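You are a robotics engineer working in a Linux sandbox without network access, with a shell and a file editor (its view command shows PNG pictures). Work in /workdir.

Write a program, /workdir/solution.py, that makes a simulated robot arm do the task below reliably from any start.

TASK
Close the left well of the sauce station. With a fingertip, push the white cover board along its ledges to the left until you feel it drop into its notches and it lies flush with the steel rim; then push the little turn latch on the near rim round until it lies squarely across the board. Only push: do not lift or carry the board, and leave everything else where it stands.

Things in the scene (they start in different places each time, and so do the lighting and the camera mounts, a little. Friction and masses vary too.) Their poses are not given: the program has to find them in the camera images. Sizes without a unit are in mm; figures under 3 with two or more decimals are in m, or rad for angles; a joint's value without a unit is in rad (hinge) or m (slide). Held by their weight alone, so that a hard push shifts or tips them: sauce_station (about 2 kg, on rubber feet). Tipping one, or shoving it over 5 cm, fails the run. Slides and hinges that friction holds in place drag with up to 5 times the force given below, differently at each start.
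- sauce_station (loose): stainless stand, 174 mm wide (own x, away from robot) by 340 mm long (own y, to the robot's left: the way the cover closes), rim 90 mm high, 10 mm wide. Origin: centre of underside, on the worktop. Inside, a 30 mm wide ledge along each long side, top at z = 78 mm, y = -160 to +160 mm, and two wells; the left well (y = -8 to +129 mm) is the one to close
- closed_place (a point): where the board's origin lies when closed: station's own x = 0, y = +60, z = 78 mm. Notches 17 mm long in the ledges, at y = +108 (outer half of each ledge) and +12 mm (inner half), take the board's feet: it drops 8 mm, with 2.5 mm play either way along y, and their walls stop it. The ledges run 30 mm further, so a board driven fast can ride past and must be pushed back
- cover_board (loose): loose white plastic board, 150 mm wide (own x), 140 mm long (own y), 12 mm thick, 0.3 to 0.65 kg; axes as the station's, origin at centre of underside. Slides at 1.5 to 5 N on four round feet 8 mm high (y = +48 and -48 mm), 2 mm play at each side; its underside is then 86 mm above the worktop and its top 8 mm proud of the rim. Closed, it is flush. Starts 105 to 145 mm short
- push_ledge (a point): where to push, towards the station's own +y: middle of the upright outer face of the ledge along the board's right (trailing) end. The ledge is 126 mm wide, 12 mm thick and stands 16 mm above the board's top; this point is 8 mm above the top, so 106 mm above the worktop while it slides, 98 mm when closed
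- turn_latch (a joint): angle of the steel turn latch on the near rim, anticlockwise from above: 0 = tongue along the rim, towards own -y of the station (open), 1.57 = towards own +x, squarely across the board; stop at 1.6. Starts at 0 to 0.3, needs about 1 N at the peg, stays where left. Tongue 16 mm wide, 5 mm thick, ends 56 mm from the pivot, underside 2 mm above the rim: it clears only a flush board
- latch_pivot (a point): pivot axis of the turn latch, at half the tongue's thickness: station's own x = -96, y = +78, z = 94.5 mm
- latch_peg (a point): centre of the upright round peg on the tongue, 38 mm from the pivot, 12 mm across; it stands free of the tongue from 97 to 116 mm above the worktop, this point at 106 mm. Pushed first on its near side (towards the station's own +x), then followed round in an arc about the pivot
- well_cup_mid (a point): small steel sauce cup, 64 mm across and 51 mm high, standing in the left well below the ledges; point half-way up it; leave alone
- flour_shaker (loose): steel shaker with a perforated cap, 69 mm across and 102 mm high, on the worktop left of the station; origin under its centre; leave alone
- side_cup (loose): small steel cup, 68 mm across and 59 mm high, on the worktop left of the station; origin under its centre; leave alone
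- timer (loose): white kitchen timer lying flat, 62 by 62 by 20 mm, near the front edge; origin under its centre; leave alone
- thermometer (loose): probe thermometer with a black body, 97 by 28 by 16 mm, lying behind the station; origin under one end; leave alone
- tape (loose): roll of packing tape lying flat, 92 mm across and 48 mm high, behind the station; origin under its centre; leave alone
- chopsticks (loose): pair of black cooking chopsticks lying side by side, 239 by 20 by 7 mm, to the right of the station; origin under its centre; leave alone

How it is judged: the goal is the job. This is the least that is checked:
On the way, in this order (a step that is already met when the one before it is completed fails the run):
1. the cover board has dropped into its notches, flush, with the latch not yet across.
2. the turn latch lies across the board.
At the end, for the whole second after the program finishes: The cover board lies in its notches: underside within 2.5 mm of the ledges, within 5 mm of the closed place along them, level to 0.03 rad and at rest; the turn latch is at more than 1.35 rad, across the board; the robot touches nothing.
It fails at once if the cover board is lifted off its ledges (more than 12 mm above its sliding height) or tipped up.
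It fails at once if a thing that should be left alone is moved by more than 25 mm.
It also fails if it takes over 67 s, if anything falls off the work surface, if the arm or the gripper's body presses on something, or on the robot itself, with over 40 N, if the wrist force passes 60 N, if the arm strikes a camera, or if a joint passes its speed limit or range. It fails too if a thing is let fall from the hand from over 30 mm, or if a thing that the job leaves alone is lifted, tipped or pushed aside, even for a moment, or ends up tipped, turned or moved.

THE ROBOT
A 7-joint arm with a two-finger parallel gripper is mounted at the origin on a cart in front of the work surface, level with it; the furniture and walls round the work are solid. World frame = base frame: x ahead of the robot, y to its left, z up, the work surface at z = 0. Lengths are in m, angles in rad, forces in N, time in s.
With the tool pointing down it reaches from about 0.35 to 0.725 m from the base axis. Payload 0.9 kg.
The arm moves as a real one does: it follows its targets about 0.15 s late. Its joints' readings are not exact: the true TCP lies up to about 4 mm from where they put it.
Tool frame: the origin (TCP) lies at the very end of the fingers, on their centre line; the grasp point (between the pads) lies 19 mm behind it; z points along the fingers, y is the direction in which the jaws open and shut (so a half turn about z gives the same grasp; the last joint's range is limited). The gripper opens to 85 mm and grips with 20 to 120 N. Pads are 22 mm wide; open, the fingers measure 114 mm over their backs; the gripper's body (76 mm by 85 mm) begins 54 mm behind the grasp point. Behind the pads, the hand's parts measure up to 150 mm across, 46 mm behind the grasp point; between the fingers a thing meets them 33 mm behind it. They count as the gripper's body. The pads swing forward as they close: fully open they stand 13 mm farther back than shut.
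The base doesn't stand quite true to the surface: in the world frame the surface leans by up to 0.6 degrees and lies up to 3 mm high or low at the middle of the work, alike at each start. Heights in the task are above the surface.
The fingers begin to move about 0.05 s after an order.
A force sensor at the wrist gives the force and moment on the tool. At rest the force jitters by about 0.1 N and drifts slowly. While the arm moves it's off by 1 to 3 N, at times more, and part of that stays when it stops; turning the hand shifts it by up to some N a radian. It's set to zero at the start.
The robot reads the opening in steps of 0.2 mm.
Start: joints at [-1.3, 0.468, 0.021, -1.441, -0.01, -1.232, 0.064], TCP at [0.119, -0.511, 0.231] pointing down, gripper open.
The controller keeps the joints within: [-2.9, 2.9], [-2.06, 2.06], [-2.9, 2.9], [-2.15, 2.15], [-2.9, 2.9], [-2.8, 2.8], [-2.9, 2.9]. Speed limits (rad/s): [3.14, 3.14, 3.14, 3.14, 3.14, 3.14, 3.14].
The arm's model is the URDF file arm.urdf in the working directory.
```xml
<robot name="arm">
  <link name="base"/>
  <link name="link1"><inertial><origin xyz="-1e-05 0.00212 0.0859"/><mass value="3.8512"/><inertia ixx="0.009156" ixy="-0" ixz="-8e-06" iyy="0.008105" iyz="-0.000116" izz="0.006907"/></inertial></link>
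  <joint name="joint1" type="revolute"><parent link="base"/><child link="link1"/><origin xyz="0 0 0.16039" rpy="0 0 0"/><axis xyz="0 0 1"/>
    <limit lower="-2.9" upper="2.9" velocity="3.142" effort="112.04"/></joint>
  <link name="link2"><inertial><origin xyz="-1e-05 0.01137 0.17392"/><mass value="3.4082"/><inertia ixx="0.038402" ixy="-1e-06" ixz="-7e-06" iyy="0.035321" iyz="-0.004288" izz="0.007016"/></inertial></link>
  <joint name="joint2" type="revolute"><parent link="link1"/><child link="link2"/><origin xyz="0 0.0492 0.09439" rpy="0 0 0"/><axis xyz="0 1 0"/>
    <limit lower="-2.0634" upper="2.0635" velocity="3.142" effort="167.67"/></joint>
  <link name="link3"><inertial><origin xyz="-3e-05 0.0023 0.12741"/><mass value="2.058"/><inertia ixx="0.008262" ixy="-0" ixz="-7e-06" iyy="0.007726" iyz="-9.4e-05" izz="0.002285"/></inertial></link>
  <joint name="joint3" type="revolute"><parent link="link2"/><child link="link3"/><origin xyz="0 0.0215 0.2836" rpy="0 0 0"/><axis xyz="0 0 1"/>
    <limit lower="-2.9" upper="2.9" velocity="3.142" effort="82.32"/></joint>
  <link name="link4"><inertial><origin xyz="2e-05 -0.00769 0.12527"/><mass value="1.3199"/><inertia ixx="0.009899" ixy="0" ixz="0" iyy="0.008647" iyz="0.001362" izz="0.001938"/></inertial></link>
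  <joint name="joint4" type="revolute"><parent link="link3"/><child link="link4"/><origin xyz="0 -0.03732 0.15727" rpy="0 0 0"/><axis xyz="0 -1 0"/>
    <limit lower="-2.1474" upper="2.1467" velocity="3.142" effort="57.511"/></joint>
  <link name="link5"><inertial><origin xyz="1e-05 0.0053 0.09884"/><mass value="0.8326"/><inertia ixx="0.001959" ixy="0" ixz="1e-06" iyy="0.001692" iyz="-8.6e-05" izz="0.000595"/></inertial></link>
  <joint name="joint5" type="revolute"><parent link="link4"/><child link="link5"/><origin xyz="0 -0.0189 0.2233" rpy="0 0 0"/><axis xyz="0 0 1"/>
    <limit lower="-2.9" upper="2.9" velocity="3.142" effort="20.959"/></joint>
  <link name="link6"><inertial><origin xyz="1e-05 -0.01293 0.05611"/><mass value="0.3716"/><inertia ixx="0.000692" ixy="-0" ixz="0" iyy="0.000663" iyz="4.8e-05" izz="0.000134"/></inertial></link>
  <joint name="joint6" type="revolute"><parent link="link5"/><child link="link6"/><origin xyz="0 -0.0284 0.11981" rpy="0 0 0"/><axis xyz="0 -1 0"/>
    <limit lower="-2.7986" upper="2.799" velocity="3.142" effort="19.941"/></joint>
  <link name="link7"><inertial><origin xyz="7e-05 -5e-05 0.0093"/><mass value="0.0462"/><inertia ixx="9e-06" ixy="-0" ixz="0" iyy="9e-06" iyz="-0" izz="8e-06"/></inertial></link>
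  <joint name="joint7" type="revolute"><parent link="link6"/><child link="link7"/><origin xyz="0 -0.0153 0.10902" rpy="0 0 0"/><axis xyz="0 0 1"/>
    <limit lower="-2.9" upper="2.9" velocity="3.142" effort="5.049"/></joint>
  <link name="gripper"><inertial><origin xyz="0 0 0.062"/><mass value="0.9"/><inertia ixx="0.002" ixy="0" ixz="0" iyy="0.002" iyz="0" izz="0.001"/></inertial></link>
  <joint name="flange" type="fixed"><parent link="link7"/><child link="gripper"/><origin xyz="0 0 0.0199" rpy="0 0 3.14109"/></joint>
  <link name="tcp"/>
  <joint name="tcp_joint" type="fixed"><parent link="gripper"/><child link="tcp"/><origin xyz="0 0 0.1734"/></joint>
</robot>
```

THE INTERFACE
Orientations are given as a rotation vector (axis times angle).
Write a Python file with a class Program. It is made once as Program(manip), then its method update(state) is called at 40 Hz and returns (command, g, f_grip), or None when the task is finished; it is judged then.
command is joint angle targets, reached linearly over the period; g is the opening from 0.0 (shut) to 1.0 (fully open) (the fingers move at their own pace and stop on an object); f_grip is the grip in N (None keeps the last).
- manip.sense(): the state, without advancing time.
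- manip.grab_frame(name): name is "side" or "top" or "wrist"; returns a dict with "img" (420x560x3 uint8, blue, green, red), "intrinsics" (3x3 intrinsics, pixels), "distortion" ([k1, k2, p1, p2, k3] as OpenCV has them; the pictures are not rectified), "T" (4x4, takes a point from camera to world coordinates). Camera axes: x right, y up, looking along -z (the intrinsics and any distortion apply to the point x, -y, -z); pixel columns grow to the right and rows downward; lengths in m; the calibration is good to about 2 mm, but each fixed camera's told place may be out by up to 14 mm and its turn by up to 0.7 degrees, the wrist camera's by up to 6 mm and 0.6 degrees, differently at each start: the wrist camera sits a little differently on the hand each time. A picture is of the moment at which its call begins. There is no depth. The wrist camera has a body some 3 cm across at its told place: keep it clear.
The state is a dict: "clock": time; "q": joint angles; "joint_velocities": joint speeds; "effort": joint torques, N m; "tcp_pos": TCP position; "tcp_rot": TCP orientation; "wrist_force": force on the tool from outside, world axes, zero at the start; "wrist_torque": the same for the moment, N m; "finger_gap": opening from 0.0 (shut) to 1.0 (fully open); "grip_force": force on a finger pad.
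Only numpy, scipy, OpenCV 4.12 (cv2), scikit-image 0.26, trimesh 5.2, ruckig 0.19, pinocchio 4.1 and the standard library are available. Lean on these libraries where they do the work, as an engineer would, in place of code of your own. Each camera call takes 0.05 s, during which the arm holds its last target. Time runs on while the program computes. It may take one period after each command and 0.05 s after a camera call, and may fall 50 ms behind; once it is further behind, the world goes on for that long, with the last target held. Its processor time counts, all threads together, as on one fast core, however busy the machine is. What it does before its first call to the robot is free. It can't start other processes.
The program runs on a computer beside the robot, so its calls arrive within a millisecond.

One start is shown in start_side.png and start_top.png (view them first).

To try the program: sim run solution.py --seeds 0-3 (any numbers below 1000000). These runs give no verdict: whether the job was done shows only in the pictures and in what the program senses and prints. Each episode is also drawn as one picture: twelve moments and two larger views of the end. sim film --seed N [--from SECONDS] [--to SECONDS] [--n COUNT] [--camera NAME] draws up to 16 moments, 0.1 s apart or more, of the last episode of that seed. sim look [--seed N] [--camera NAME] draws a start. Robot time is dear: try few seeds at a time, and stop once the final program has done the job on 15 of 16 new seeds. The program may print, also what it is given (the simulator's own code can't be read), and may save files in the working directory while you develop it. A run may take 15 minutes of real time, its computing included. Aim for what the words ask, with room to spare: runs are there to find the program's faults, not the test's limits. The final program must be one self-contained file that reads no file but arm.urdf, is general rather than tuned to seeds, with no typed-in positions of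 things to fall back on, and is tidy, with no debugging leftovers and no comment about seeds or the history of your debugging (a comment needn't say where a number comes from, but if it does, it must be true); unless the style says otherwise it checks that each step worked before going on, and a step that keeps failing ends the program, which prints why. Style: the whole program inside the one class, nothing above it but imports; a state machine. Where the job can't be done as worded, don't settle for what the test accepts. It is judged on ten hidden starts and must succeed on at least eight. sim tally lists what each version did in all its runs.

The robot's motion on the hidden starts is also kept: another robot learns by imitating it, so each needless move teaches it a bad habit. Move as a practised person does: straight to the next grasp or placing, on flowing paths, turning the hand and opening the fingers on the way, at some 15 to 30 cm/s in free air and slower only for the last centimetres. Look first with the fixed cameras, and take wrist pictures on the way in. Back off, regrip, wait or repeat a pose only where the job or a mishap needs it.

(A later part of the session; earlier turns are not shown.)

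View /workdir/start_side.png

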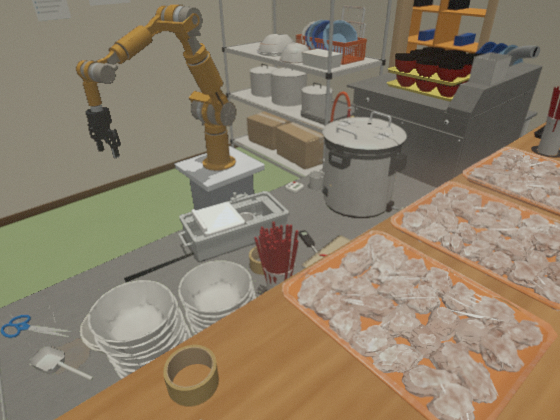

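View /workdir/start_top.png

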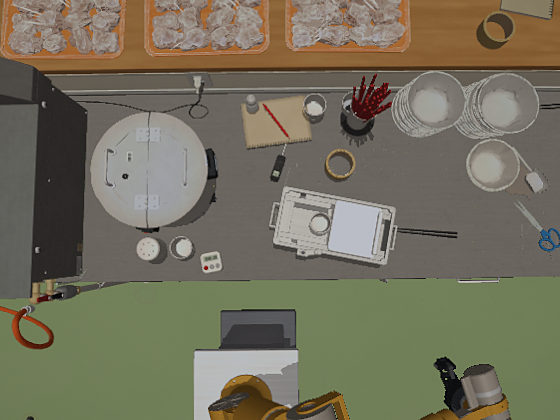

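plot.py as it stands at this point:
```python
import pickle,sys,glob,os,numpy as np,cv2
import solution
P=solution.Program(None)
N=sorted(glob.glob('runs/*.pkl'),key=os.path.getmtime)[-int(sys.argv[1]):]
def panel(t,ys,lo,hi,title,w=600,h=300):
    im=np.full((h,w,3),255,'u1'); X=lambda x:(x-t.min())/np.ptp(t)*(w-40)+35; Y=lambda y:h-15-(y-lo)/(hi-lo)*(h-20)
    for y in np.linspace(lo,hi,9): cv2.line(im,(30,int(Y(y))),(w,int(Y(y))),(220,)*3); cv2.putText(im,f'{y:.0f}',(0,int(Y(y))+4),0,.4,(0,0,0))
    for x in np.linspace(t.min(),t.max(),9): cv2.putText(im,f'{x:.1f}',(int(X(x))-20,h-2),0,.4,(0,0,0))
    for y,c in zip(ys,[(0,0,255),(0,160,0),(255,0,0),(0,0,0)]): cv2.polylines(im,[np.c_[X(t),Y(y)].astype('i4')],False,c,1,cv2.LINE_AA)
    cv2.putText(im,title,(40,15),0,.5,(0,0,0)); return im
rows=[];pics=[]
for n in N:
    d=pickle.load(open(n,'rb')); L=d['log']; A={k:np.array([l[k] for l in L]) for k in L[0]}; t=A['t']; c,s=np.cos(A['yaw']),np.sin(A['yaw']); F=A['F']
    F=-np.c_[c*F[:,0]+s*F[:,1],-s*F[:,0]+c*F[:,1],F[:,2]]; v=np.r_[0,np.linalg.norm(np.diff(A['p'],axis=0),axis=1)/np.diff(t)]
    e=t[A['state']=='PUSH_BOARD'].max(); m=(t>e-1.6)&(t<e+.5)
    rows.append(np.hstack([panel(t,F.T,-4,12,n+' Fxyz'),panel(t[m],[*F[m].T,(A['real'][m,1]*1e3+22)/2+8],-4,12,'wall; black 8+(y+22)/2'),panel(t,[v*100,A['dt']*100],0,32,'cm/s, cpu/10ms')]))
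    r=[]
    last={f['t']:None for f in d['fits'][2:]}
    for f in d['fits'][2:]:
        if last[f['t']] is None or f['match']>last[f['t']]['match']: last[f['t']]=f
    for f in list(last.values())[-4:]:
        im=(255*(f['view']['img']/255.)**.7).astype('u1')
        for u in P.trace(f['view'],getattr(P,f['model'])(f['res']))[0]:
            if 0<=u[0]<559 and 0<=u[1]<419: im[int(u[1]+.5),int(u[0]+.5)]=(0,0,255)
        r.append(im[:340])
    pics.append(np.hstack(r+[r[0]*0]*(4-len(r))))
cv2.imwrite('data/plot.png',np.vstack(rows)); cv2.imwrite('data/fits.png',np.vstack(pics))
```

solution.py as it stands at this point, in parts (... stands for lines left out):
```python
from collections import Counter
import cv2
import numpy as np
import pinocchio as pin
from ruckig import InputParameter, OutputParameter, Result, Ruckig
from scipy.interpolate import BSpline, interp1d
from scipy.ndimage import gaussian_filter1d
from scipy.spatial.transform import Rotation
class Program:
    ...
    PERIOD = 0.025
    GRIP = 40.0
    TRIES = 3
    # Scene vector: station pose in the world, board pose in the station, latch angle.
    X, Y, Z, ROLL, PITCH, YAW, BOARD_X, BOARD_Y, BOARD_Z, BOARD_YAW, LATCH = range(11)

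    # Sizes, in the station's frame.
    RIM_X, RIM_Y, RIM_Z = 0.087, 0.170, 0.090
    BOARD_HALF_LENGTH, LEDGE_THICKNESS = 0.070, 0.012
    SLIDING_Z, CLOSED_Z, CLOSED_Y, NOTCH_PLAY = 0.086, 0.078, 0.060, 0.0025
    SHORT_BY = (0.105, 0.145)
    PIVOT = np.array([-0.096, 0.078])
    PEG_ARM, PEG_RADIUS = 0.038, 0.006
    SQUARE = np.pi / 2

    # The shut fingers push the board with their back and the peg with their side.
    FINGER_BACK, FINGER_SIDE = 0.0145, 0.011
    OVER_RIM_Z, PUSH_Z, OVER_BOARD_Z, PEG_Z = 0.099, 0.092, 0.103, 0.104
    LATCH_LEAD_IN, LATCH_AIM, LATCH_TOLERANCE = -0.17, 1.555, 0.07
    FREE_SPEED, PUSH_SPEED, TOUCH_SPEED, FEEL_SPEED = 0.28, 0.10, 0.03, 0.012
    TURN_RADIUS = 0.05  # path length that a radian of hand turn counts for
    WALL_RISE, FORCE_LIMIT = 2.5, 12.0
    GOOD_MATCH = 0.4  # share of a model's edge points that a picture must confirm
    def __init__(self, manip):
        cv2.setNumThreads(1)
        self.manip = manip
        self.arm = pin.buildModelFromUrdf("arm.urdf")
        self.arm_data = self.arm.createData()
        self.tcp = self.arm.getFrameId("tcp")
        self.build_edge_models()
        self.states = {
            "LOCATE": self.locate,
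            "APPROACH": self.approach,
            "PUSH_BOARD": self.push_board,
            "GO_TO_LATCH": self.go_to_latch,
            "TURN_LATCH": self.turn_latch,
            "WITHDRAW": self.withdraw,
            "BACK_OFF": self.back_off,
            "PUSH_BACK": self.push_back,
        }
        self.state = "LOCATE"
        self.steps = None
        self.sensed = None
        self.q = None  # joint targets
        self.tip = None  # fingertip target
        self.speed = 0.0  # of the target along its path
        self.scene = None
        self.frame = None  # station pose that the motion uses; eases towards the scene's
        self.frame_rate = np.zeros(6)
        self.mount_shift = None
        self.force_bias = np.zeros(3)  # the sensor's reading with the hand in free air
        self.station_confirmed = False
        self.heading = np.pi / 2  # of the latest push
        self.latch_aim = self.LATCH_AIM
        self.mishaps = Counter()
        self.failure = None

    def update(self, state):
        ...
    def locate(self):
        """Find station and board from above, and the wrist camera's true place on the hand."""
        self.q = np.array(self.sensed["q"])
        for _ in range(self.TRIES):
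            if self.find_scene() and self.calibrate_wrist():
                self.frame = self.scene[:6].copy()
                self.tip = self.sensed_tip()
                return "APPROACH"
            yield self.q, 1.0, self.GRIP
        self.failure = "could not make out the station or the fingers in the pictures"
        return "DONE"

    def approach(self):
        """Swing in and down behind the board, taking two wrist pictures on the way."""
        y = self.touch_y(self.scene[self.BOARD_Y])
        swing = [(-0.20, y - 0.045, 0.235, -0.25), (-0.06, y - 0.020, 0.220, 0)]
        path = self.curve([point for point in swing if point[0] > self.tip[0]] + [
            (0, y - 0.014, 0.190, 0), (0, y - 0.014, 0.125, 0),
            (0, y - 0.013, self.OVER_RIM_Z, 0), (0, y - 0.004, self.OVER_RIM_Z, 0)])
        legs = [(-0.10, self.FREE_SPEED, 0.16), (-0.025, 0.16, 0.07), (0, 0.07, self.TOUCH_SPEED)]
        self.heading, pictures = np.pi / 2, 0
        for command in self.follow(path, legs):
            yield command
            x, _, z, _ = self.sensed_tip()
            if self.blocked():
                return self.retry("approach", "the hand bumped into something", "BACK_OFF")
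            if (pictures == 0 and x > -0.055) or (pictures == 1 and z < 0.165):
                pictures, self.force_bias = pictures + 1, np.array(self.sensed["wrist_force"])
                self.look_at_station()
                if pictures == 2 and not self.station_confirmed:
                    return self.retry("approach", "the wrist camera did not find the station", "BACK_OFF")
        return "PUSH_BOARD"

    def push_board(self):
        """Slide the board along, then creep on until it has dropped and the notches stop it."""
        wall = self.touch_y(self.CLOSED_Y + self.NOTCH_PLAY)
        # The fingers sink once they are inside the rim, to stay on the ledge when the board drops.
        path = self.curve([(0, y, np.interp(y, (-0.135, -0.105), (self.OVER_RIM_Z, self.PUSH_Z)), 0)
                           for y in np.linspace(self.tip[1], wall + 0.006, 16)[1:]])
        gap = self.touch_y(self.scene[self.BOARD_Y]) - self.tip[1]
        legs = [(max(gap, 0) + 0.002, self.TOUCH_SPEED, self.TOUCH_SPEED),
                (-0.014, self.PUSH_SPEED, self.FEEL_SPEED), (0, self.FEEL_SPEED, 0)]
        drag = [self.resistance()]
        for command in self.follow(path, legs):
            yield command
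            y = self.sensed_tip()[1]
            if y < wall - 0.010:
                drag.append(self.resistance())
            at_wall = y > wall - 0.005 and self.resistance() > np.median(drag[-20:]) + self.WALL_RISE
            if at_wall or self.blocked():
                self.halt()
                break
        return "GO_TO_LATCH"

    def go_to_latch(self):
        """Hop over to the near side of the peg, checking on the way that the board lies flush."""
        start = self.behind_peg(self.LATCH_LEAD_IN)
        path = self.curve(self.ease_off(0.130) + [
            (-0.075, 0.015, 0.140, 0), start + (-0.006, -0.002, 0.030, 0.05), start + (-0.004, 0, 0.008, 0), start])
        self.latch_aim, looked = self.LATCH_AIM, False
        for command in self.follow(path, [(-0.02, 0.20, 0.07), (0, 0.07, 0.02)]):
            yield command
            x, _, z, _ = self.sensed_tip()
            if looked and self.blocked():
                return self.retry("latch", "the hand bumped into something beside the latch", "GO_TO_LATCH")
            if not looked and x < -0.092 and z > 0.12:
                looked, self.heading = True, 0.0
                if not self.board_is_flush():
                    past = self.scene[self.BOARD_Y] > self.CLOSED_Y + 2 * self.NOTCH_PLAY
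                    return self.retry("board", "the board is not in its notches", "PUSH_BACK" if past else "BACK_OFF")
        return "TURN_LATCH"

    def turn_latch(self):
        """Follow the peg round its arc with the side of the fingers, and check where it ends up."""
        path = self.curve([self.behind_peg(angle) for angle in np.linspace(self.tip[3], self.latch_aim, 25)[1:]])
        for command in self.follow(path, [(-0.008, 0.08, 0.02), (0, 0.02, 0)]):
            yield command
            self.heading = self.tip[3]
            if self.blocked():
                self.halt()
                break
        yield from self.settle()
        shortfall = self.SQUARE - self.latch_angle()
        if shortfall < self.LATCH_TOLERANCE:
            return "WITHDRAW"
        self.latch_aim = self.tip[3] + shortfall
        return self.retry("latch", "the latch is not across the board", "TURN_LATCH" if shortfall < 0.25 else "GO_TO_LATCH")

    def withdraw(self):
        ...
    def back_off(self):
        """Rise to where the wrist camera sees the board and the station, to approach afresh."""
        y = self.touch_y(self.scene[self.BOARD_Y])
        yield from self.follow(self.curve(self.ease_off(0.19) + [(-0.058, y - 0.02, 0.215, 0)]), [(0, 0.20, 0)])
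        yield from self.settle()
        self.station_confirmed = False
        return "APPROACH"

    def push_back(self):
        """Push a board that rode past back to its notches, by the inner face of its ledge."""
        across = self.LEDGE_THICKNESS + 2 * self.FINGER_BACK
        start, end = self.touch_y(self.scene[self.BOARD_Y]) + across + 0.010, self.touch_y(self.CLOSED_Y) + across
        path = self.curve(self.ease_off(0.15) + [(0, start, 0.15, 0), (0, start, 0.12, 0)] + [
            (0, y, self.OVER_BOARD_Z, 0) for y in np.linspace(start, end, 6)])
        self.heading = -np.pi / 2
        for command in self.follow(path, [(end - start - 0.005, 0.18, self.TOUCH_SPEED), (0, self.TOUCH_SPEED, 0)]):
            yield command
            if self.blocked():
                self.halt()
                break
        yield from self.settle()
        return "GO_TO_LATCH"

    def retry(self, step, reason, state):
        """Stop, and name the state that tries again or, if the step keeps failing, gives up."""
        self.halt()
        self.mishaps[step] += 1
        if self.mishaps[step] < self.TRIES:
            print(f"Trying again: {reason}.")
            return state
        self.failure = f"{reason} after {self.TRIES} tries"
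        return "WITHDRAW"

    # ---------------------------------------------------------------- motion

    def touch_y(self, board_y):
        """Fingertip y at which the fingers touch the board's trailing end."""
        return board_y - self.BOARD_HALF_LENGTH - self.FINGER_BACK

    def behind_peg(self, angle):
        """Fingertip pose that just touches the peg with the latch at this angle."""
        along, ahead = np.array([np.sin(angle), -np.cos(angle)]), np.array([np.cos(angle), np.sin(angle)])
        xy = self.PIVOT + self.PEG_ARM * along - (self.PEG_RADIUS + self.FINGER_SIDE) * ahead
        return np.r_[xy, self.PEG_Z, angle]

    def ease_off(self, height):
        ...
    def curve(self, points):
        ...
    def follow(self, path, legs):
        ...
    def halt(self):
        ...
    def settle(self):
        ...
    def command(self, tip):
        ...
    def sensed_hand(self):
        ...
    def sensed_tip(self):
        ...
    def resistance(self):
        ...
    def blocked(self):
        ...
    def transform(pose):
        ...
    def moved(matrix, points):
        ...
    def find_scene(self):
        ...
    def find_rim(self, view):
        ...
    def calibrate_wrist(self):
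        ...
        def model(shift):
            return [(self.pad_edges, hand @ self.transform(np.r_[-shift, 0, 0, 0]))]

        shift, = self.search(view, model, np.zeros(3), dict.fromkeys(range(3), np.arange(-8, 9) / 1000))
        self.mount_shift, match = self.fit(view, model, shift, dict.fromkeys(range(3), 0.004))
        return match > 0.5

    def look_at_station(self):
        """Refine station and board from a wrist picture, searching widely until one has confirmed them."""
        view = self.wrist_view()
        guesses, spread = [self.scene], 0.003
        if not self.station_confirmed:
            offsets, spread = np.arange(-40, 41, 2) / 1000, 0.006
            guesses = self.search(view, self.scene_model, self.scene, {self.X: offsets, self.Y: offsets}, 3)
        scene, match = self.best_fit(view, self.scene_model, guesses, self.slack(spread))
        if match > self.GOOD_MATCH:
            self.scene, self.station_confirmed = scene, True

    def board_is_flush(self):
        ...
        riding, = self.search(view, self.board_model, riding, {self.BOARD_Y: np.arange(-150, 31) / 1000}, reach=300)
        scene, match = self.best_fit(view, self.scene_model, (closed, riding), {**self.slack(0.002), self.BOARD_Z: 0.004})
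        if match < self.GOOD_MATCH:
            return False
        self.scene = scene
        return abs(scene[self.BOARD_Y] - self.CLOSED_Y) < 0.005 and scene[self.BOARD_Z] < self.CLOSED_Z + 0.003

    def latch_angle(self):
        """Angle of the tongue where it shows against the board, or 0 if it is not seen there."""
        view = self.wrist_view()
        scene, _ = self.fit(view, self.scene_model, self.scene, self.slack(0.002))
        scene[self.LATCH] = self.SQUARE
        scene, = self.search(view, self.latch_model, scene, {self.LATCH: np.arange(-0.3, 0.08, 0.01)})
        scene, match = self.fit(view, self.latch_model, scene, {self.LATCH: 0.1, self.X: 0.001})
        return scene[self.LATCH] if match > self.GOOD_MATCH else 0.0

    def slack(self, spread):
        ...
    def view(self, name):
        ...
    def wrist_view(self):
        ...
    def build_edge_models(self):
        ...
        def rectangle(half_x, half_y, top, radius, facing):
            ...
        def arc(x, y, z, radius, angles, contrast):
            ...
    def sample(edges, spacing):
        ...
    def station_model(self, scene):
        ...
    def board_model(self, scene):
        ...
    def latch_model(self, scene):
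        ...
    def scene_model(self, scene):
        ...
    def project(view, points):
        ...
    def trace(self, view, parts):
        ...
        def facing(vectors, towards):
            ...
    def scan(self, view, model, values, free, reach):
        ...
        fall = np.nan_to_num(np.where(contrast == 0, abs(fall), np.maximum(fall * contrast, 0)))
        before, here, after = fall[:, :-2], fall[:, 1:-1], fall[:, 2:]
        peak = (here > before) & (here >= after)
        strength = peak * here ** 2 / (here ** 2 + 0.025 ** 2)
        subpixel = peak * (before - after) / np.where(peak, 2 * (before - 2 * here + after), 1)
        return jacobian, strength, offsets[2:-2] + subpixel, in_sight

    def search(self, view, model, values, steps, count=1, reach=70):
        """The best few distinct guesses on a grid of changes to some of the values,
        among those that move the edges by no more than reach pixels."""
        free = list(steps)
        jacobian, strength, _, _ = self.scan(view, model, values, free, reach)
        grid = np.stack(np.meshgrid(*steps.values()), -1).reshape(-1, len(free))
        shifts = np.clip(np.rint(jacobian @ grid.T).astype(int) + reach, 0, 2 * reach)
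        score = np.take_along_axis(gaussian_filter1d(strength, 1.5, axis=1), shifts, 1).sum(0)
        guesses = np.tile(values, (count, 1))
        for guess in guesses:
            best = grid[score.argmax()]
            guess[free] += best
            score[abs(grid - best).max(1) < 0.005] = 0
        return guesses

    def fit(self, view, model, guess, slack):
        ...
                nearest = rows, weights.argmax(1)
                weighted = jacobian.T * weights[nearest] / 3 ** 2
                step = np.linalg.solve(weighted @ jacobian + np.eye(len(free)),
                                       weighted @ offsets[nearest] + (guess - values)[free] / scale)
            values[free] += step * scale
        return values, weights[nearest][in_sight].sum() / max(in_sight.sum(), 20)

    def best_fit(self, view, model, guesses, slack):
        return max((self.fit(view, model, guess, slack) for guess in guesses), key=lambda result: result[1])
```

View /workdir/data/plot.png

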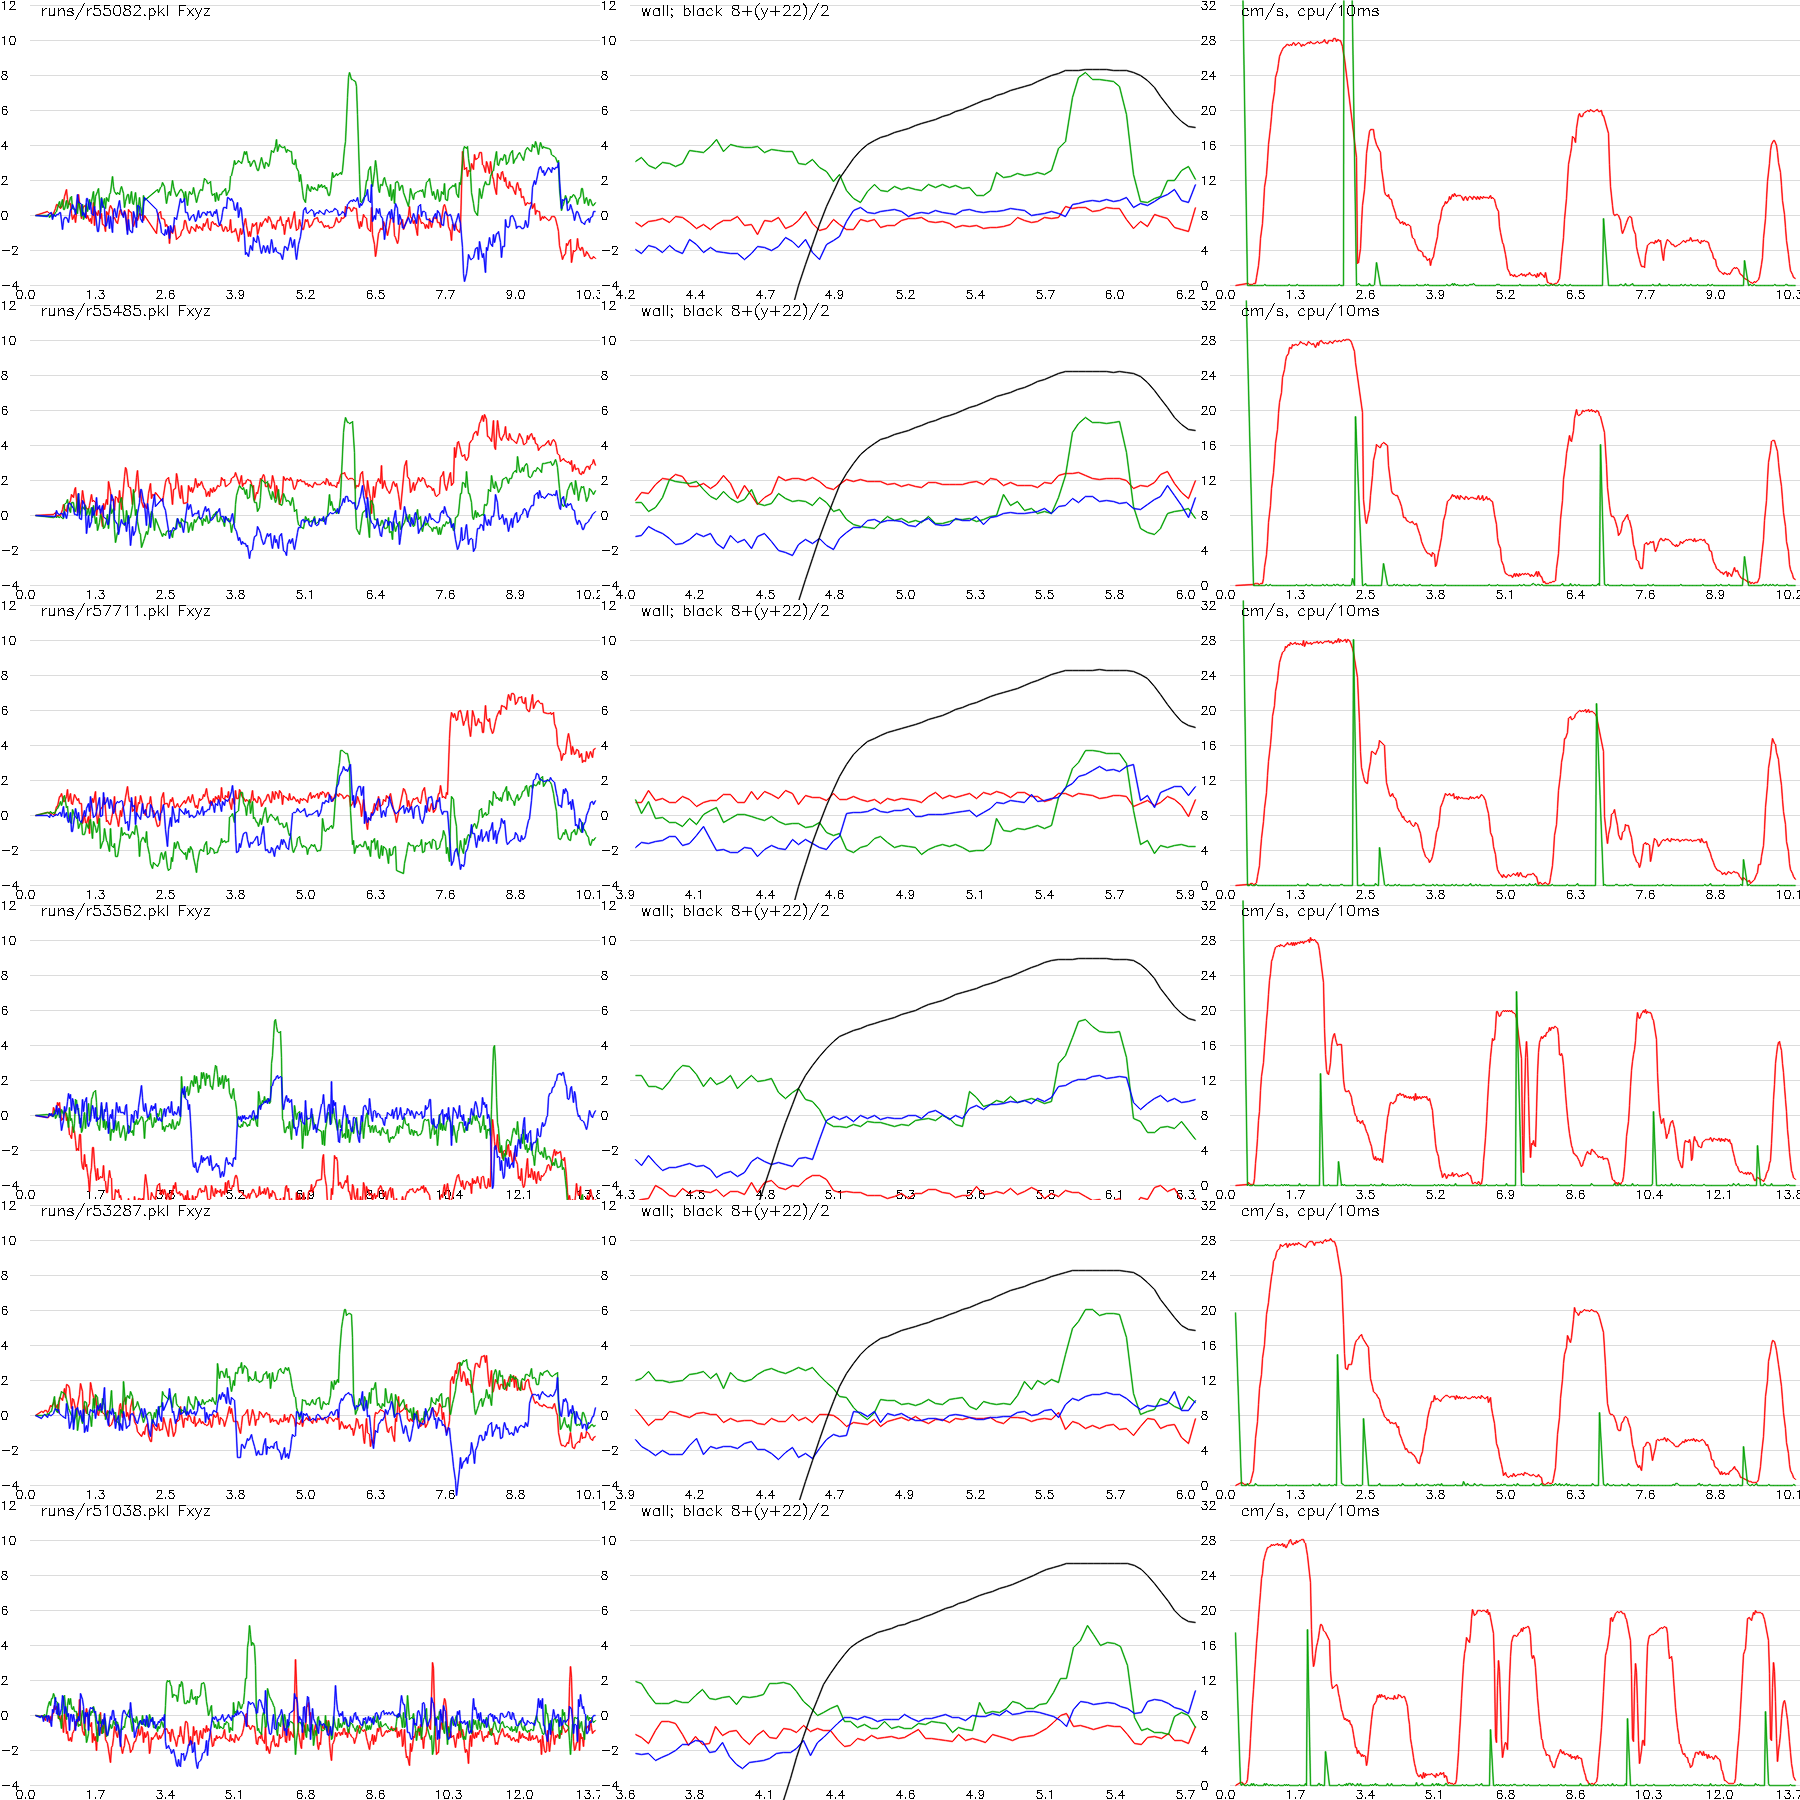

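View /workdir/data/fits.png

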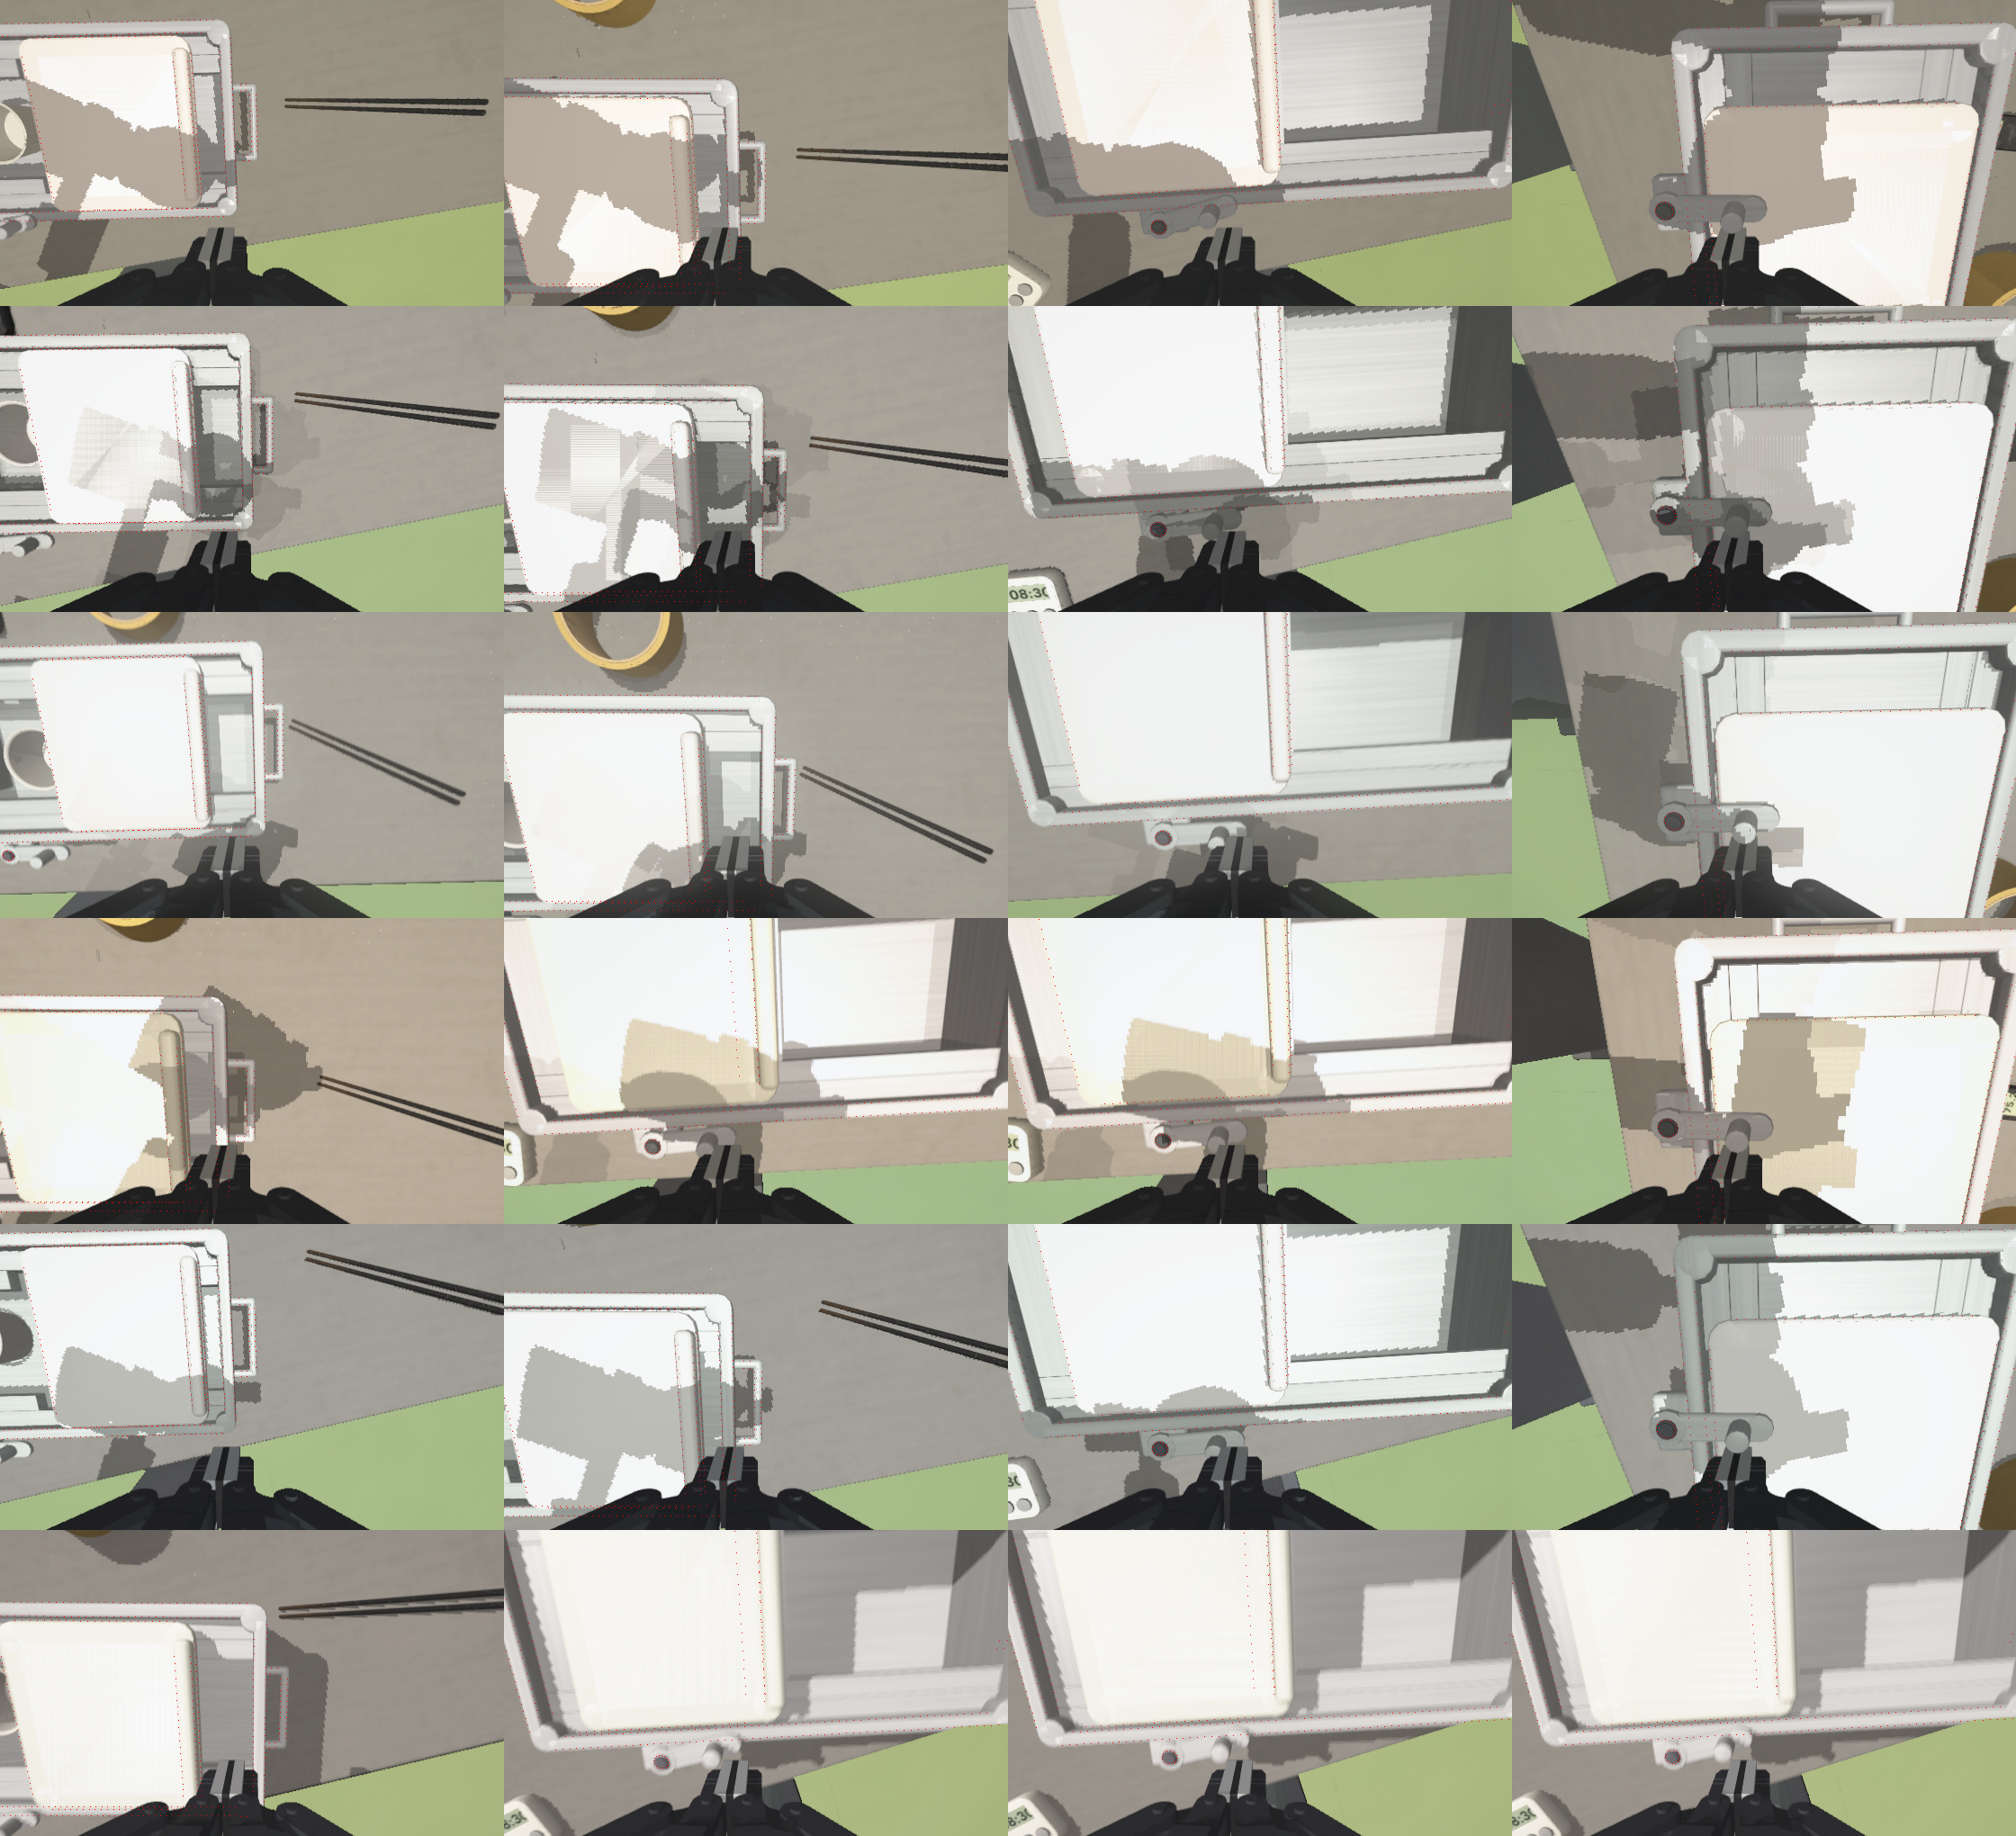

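```bash
cd /workdir; python3 - <<'E'
s=open('solution.py').read()
def between(a,b,new):
    global s
    i=s.index(a); j=s.index(b,i); s=s[:i]+new+s[j:]
def rep(a,b):
    global s
    assert s.count(a)==1,a; s=s.replace(a,b)
between("    def approach(self):","    def turn_latch",'''    def approach(self):
        """Swing in and down behind the board, taking two wrist pictures on the way."""
        y = self.touch_y(self.scene[self.BOARD_Y])
        swing = [(-0.20, y - 0.045, 0.235, -0.25), (-0.06, y - 0.020, 0.220, 0)]
        path = self.curve([point for point in swing if point[0] > self.tip[0]] + [
            (0, y - 0.014, 0.190, 0), (0, y - 0.014, 0.125, 0), self.on_push_line(y - 0.013), self.on_push_line(y - 0.004)])
        legs = [(-0.10, self.FREE_SPEED, 0.16), (-0.025, 0.16, 0.07), (0, 0.07, self.TOUCH_SPEED)]
        self.heading, pictures, fitting = np.pi / 2, 0, None
        for command in self.follow(path, legs):
            yield command
            x, _, z, _ = self.sensed_tip()
            if self.blocked():
                self.station_confirmed = False
                return self.retry("approach", "the hand bumped into something", "BACK_OFF")
            if fitting:
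                fitting = fitting if next(fitting, False) else None
            elif (pictures == 0 and x > -0.055) or (pictures == 1 and z < 0.165):
                pictures, self.force_bias = pictures + 1, np.array(self.sensed["wrist_force"])
                fitting = self.refine_scene(self.wrist_view())
            elif pictures == 2 and not self.station_confirmed:
                return self.retry("approach", "the wrist camera did not find the station", "BACK_OFF")
        return "PUSH_BOARD"

    def push_board(self):
        """Slide the board along, then creep on until it has dropped and the notches stop it.
        Only a board that has dropped can be stopped there."""
        wall = self.touch_y(self.CLOSED_Y + self.NOTCH_PLAY)
        path = self.curve([self.on_push_line(y) for y in np.linspace(self.tip[1], wall + 0.007, 16)[1:]])
        gap = self.touch_y(self.scene[self.BOARD_Y]) - self.tip[1]
        legs = [(max(gap, 0) + 0.002, self.TOUCH_SPEED, self.TOUCH_SPEED),
                (-0.014, self.PUSH_SPEED, self.FEEL_SPEED), (0, self.FEEL_SPEED, 0)]
        drag = [self.resistance()]
        for command in self.follow(path, legs):
            yield command
            short = wall - self.sensed_tip()[1]
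            if short > 0.010:
                drag.append(self.resistance())
            if short < 0.005 and self.resistance() > np.median(drag[-20:]) + self.WALL_RISE:
                self.halt()
                self.scene[[self.BOARD_Y, self.BOARD_Z]] = self.CLOSED_Y + self.NOTCH_PLAY, self.CLOSED_Z
                return "GO_TO_LATCH"
            if self.blocked():
                self.scene[self.BOARD_Y] = self.CLOSED_Y + self.NOTCH_PLAY - short
                return self.retry("board", "the board stuck short of its notches", "BACK_OFF")
        return self.retry("board", "the notches did not stop the board", "PUSH_BACK")

    def go_to_latch(self):
        """Hop over to the near side of the peg, taking a wrist picture on the way."""
        start = self.behind_peg(self.LATCH_LEAD_IN)
        path = self.curve(self.ease_off(0.130) + [
            (-0.075, 0.015, 0.140, 0), start + (-0.006, -0.002, 0.030, 0.05), start + (-0.004, 0, 0.008, 0), start])
        self.latch_aim, looked = self.LATCH_AIM, False
        for command in self.follow(path, [(-0.02, 0.20, 0.07), (0, 0.07, 0.02)]):
            yield command
            x, _, z, _ = self.sensed_tip()
            if looked and self.blocked():
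                return self.retry("latch", "the hand bumped into something beside the latch", "GO_TO_LATCH")
            if not looked and x < -0.092 and z > 0.12:
                looked, self.heading = True, 0.0
                scene, match = self.fit(self.wrist_view(), self.scene_model, self.scene, self.slack(0.002))
                if match > self.GOOD_MATCH:
                    self.scene = scene
        return "TURN_LATCH"

''')
rep('''        self.station_confirmed = False
        return "APPROACH"
''','''        return "APPROACH"
''')
between("    def push_back(self):","    def retry(",'''    def push_back(self):
        """Push a board that rode past back to its notches, by the inner face of its ledge."""
        end = self.touch_y(self.CLOSED_Y) + self.LEDGE_THICKNESS + 2 * self.FINGER_BACK
        start = end + self.OVERRUN + 0.008
        path = self.curve(self.ease_off(0.15) + [(0, start, 0.15, 0), (0, start, 0.12, 0)] + [
            (0, y, self.OVER_BOARD_Z, 0) for y in np.linspace(start, end, 10)])
        self.heading = -np.pi / 2
        for command in self.follow(path, [(end - start - 0.005, 0.18, self.TOUCH_SPEED), (0, self.TOUCH_SPEED, 0)]):
            yield command
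            if self.blocked():
                self.halt()
                break
        self.scene[[self.BOARD_Y, self.BOARD_Z]] = self.CLOSED_Y - self.NOTCH_PLAY, self.CLOSED_Z
        return "BACK_OFF"

''')
rep("    SHORT_BY = (0.105, 0.145)\n","    SHORT_BY, OVERRUN = (0.105, 0.145), 0.030\n")
rep('''    def behind_peg(''','''    def on_push_line(self, y):
        """Fingertip pose for pushing the board: it sinks once inside the rim, to stay on
        the ledge when the board drops."""
        return 0, y, np.interp(y, (-0.135, -0.105), (self.OVER_RIM_Z, self.PUSH_Z)), 0

    def behind_peg(''')
between("    def look_at_station(self):","    def latch_angle",'''    def refine_scene(self, view):
        """Fit station and board to a wrist picture, searching widely until one has confirmed
        them. Yields True between pieces of the work, so that the arm can keep moving."""
        guesses, spread = [self.scene], 0.003
        if not self.station_confirmed:
            offsets, spread = np.arange(-40, 41, 2) / 1000, 0.006
            guesses = self.search(view, self.scene_model, self.scene, {self.X: offsets, self.Y: offsets}, 3)
        best = self.GOOD_MATCH
        for guess in guesses:
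            yield True
            scene, match = self.fit(view, self.scene_model, guess, self.slack(spread))
            if match > best:
                self.scene, self.station_confirmed, best = scene, True, match

''')
s=s[:s.index("\n    def best_fit")]
rep('''count=1, reach=70):
        """The best few distinct guesses on a grid of changes to some of the values,
        among those that move the edges by no more than reach pixels."""
        free = list(steps)
        jacobian, strength, _, _ = self.scan(view, model, values, free, reach)
''','''count=1):
        """The best few distinct guesses on a grid of changes to some of the values."""
        free, reach = list(steps), 70
        jacobian, strength, _, _ = self.scan(view, model, values, free, reach)
        jacobian, strength = jacobian[strength.any(1)], strength[strength.any(1)]
''')
rep("np.rint(jacobian @ grid.T).astype(int)",'np.rint(np.einsum("ik,jk->ij", jacobian, grid)).astype("i2")')
open('solution.py','w').write(s)
E
cat > off.py <<'E'
import pickle,glob,time,numpy as np,solution,sys
np.set_printoptions(precision=2,suppress=True,linewidth=170)
P=solution.Program(None); rng=np.random.default_rng(0)
for n in sorted(glob.glob('runs/*.pkl')):
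    F=pickle.load(open(n,'rb'))['fits']; f=F[2]; truth=max([g for g in F if g['t']==f['t']],key=lambda g:g['match'])['res']
    errs=[];ts=[]
    for k in range(8):
        P.scene=F[0]['res'].copy(); P.scene[2]=0; P.scene[:2]=truth[:2]+rng.uniform(-.03,.03,2); P.scene[5]=truth[5]+rng.uniform(-.015,.015); P.scene[7]=truth[7]+rng.uniform(-.006,.002); P.station_confirmed=False
        g=P.refine_scene(f['view']); T=[]
        while True:
            t=time.process_time(); r=next(g,False); T.append(time.process_time()-t)
            if not r: break
        errs.append(abs(P.scene-truth)[[0,1,2,7]].max()*1e3); ts.append(T)
    out=[]
    if F[-1]['model']!='scene_model':
      for c in (-1,0):
        P.latch_edges[:,10]=c
        for dx,dy in ((0,0),(.04,0),(.07,.02),(.03,.03)):
            sc=F[-1]['res'].copy(); sc[10]=P.SQUARE; sc[:3]=P.moved(P.transform(sc),np.array([dx,dy,0])); v=F[-1]['view']
            sc,=P.search(v,P.latch_model,sc,{10:np.arange(-.3,.08,.01)}); sc,m=P.fit(v,P.latch_model,sc,{10:.1,0:.001}); out+=[sc[10],m] if dx==0 else [m]
    print(n,np.array(errs).round(1),np.mean(ts,0)*1e3,np.array(out))
E
python3 off.py
```

```text
runs/r51038.pkl [0.2 0.1 0.1 0.1 0.1 0.1 0.  0.1] [132.36  32.38  31.91  32.31] []
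runs/r52000.pkl [0.2 0.1 0.  0.  0.1 0.  0.4 0. ] [29.12 26.21 25.94 26.86] [1.58 0.74 0.15 0.   0.05 1.58 0.75 0.23 0.   0.07]
runs/r52466.pkl [0.2 0.4 0.  0.1 0.2 0.2 0.3 0.3] [29.01 21.88 21.86 22.59] [1.6  0.78 0.08 0.14 0.04 1.6  0.78 0.08 0.28 0.04]
runs/r53287.pkl [0.1 0.1 0.1 0.2 0.  0.1 0.  0.1] [51.95 26.8  26.74 26.17] [1.56 0.75 0.22 0.05 0.04 1.52 0.88 0.22 0.06 0.11]
runs/r53562.pkl [0.  0.1 0.  0.1 0.1 0.1 0.1 0.1] [46.13 23.19 22.2  23.07] [1.56 0.68 0.17 0.07 0.06 1.56 0.71 0.17 0.07 0.1 ]
runs/r55082.pkl [0.2 0.1 0.1 0.1 0.1 0.  0.1 0. ] [25.89 22.94 22.97 23.23] [1.56 0.78 0.11 0.08 0.08 1.56 0.79 0.1  0.14 0.08]
runs/r55485.pkl [0.1 0.  0.3 0.4 0.1 0.1 0.  0.4] [25.97 21.8  20.9  21.27] [1.58 0.71 0.16 0.04 0.04 1.58 0.74 0.28 0.08 0.12]
runs/r57711.pkl [0.3 0.1 0.1 0.  0.2 0.  0.2 0.2] [25.72 22.27 20.96 20.65] [1.61 0.58 0.02 0.   0.   1.56 0.88 0.1  0.   0.  ]
```

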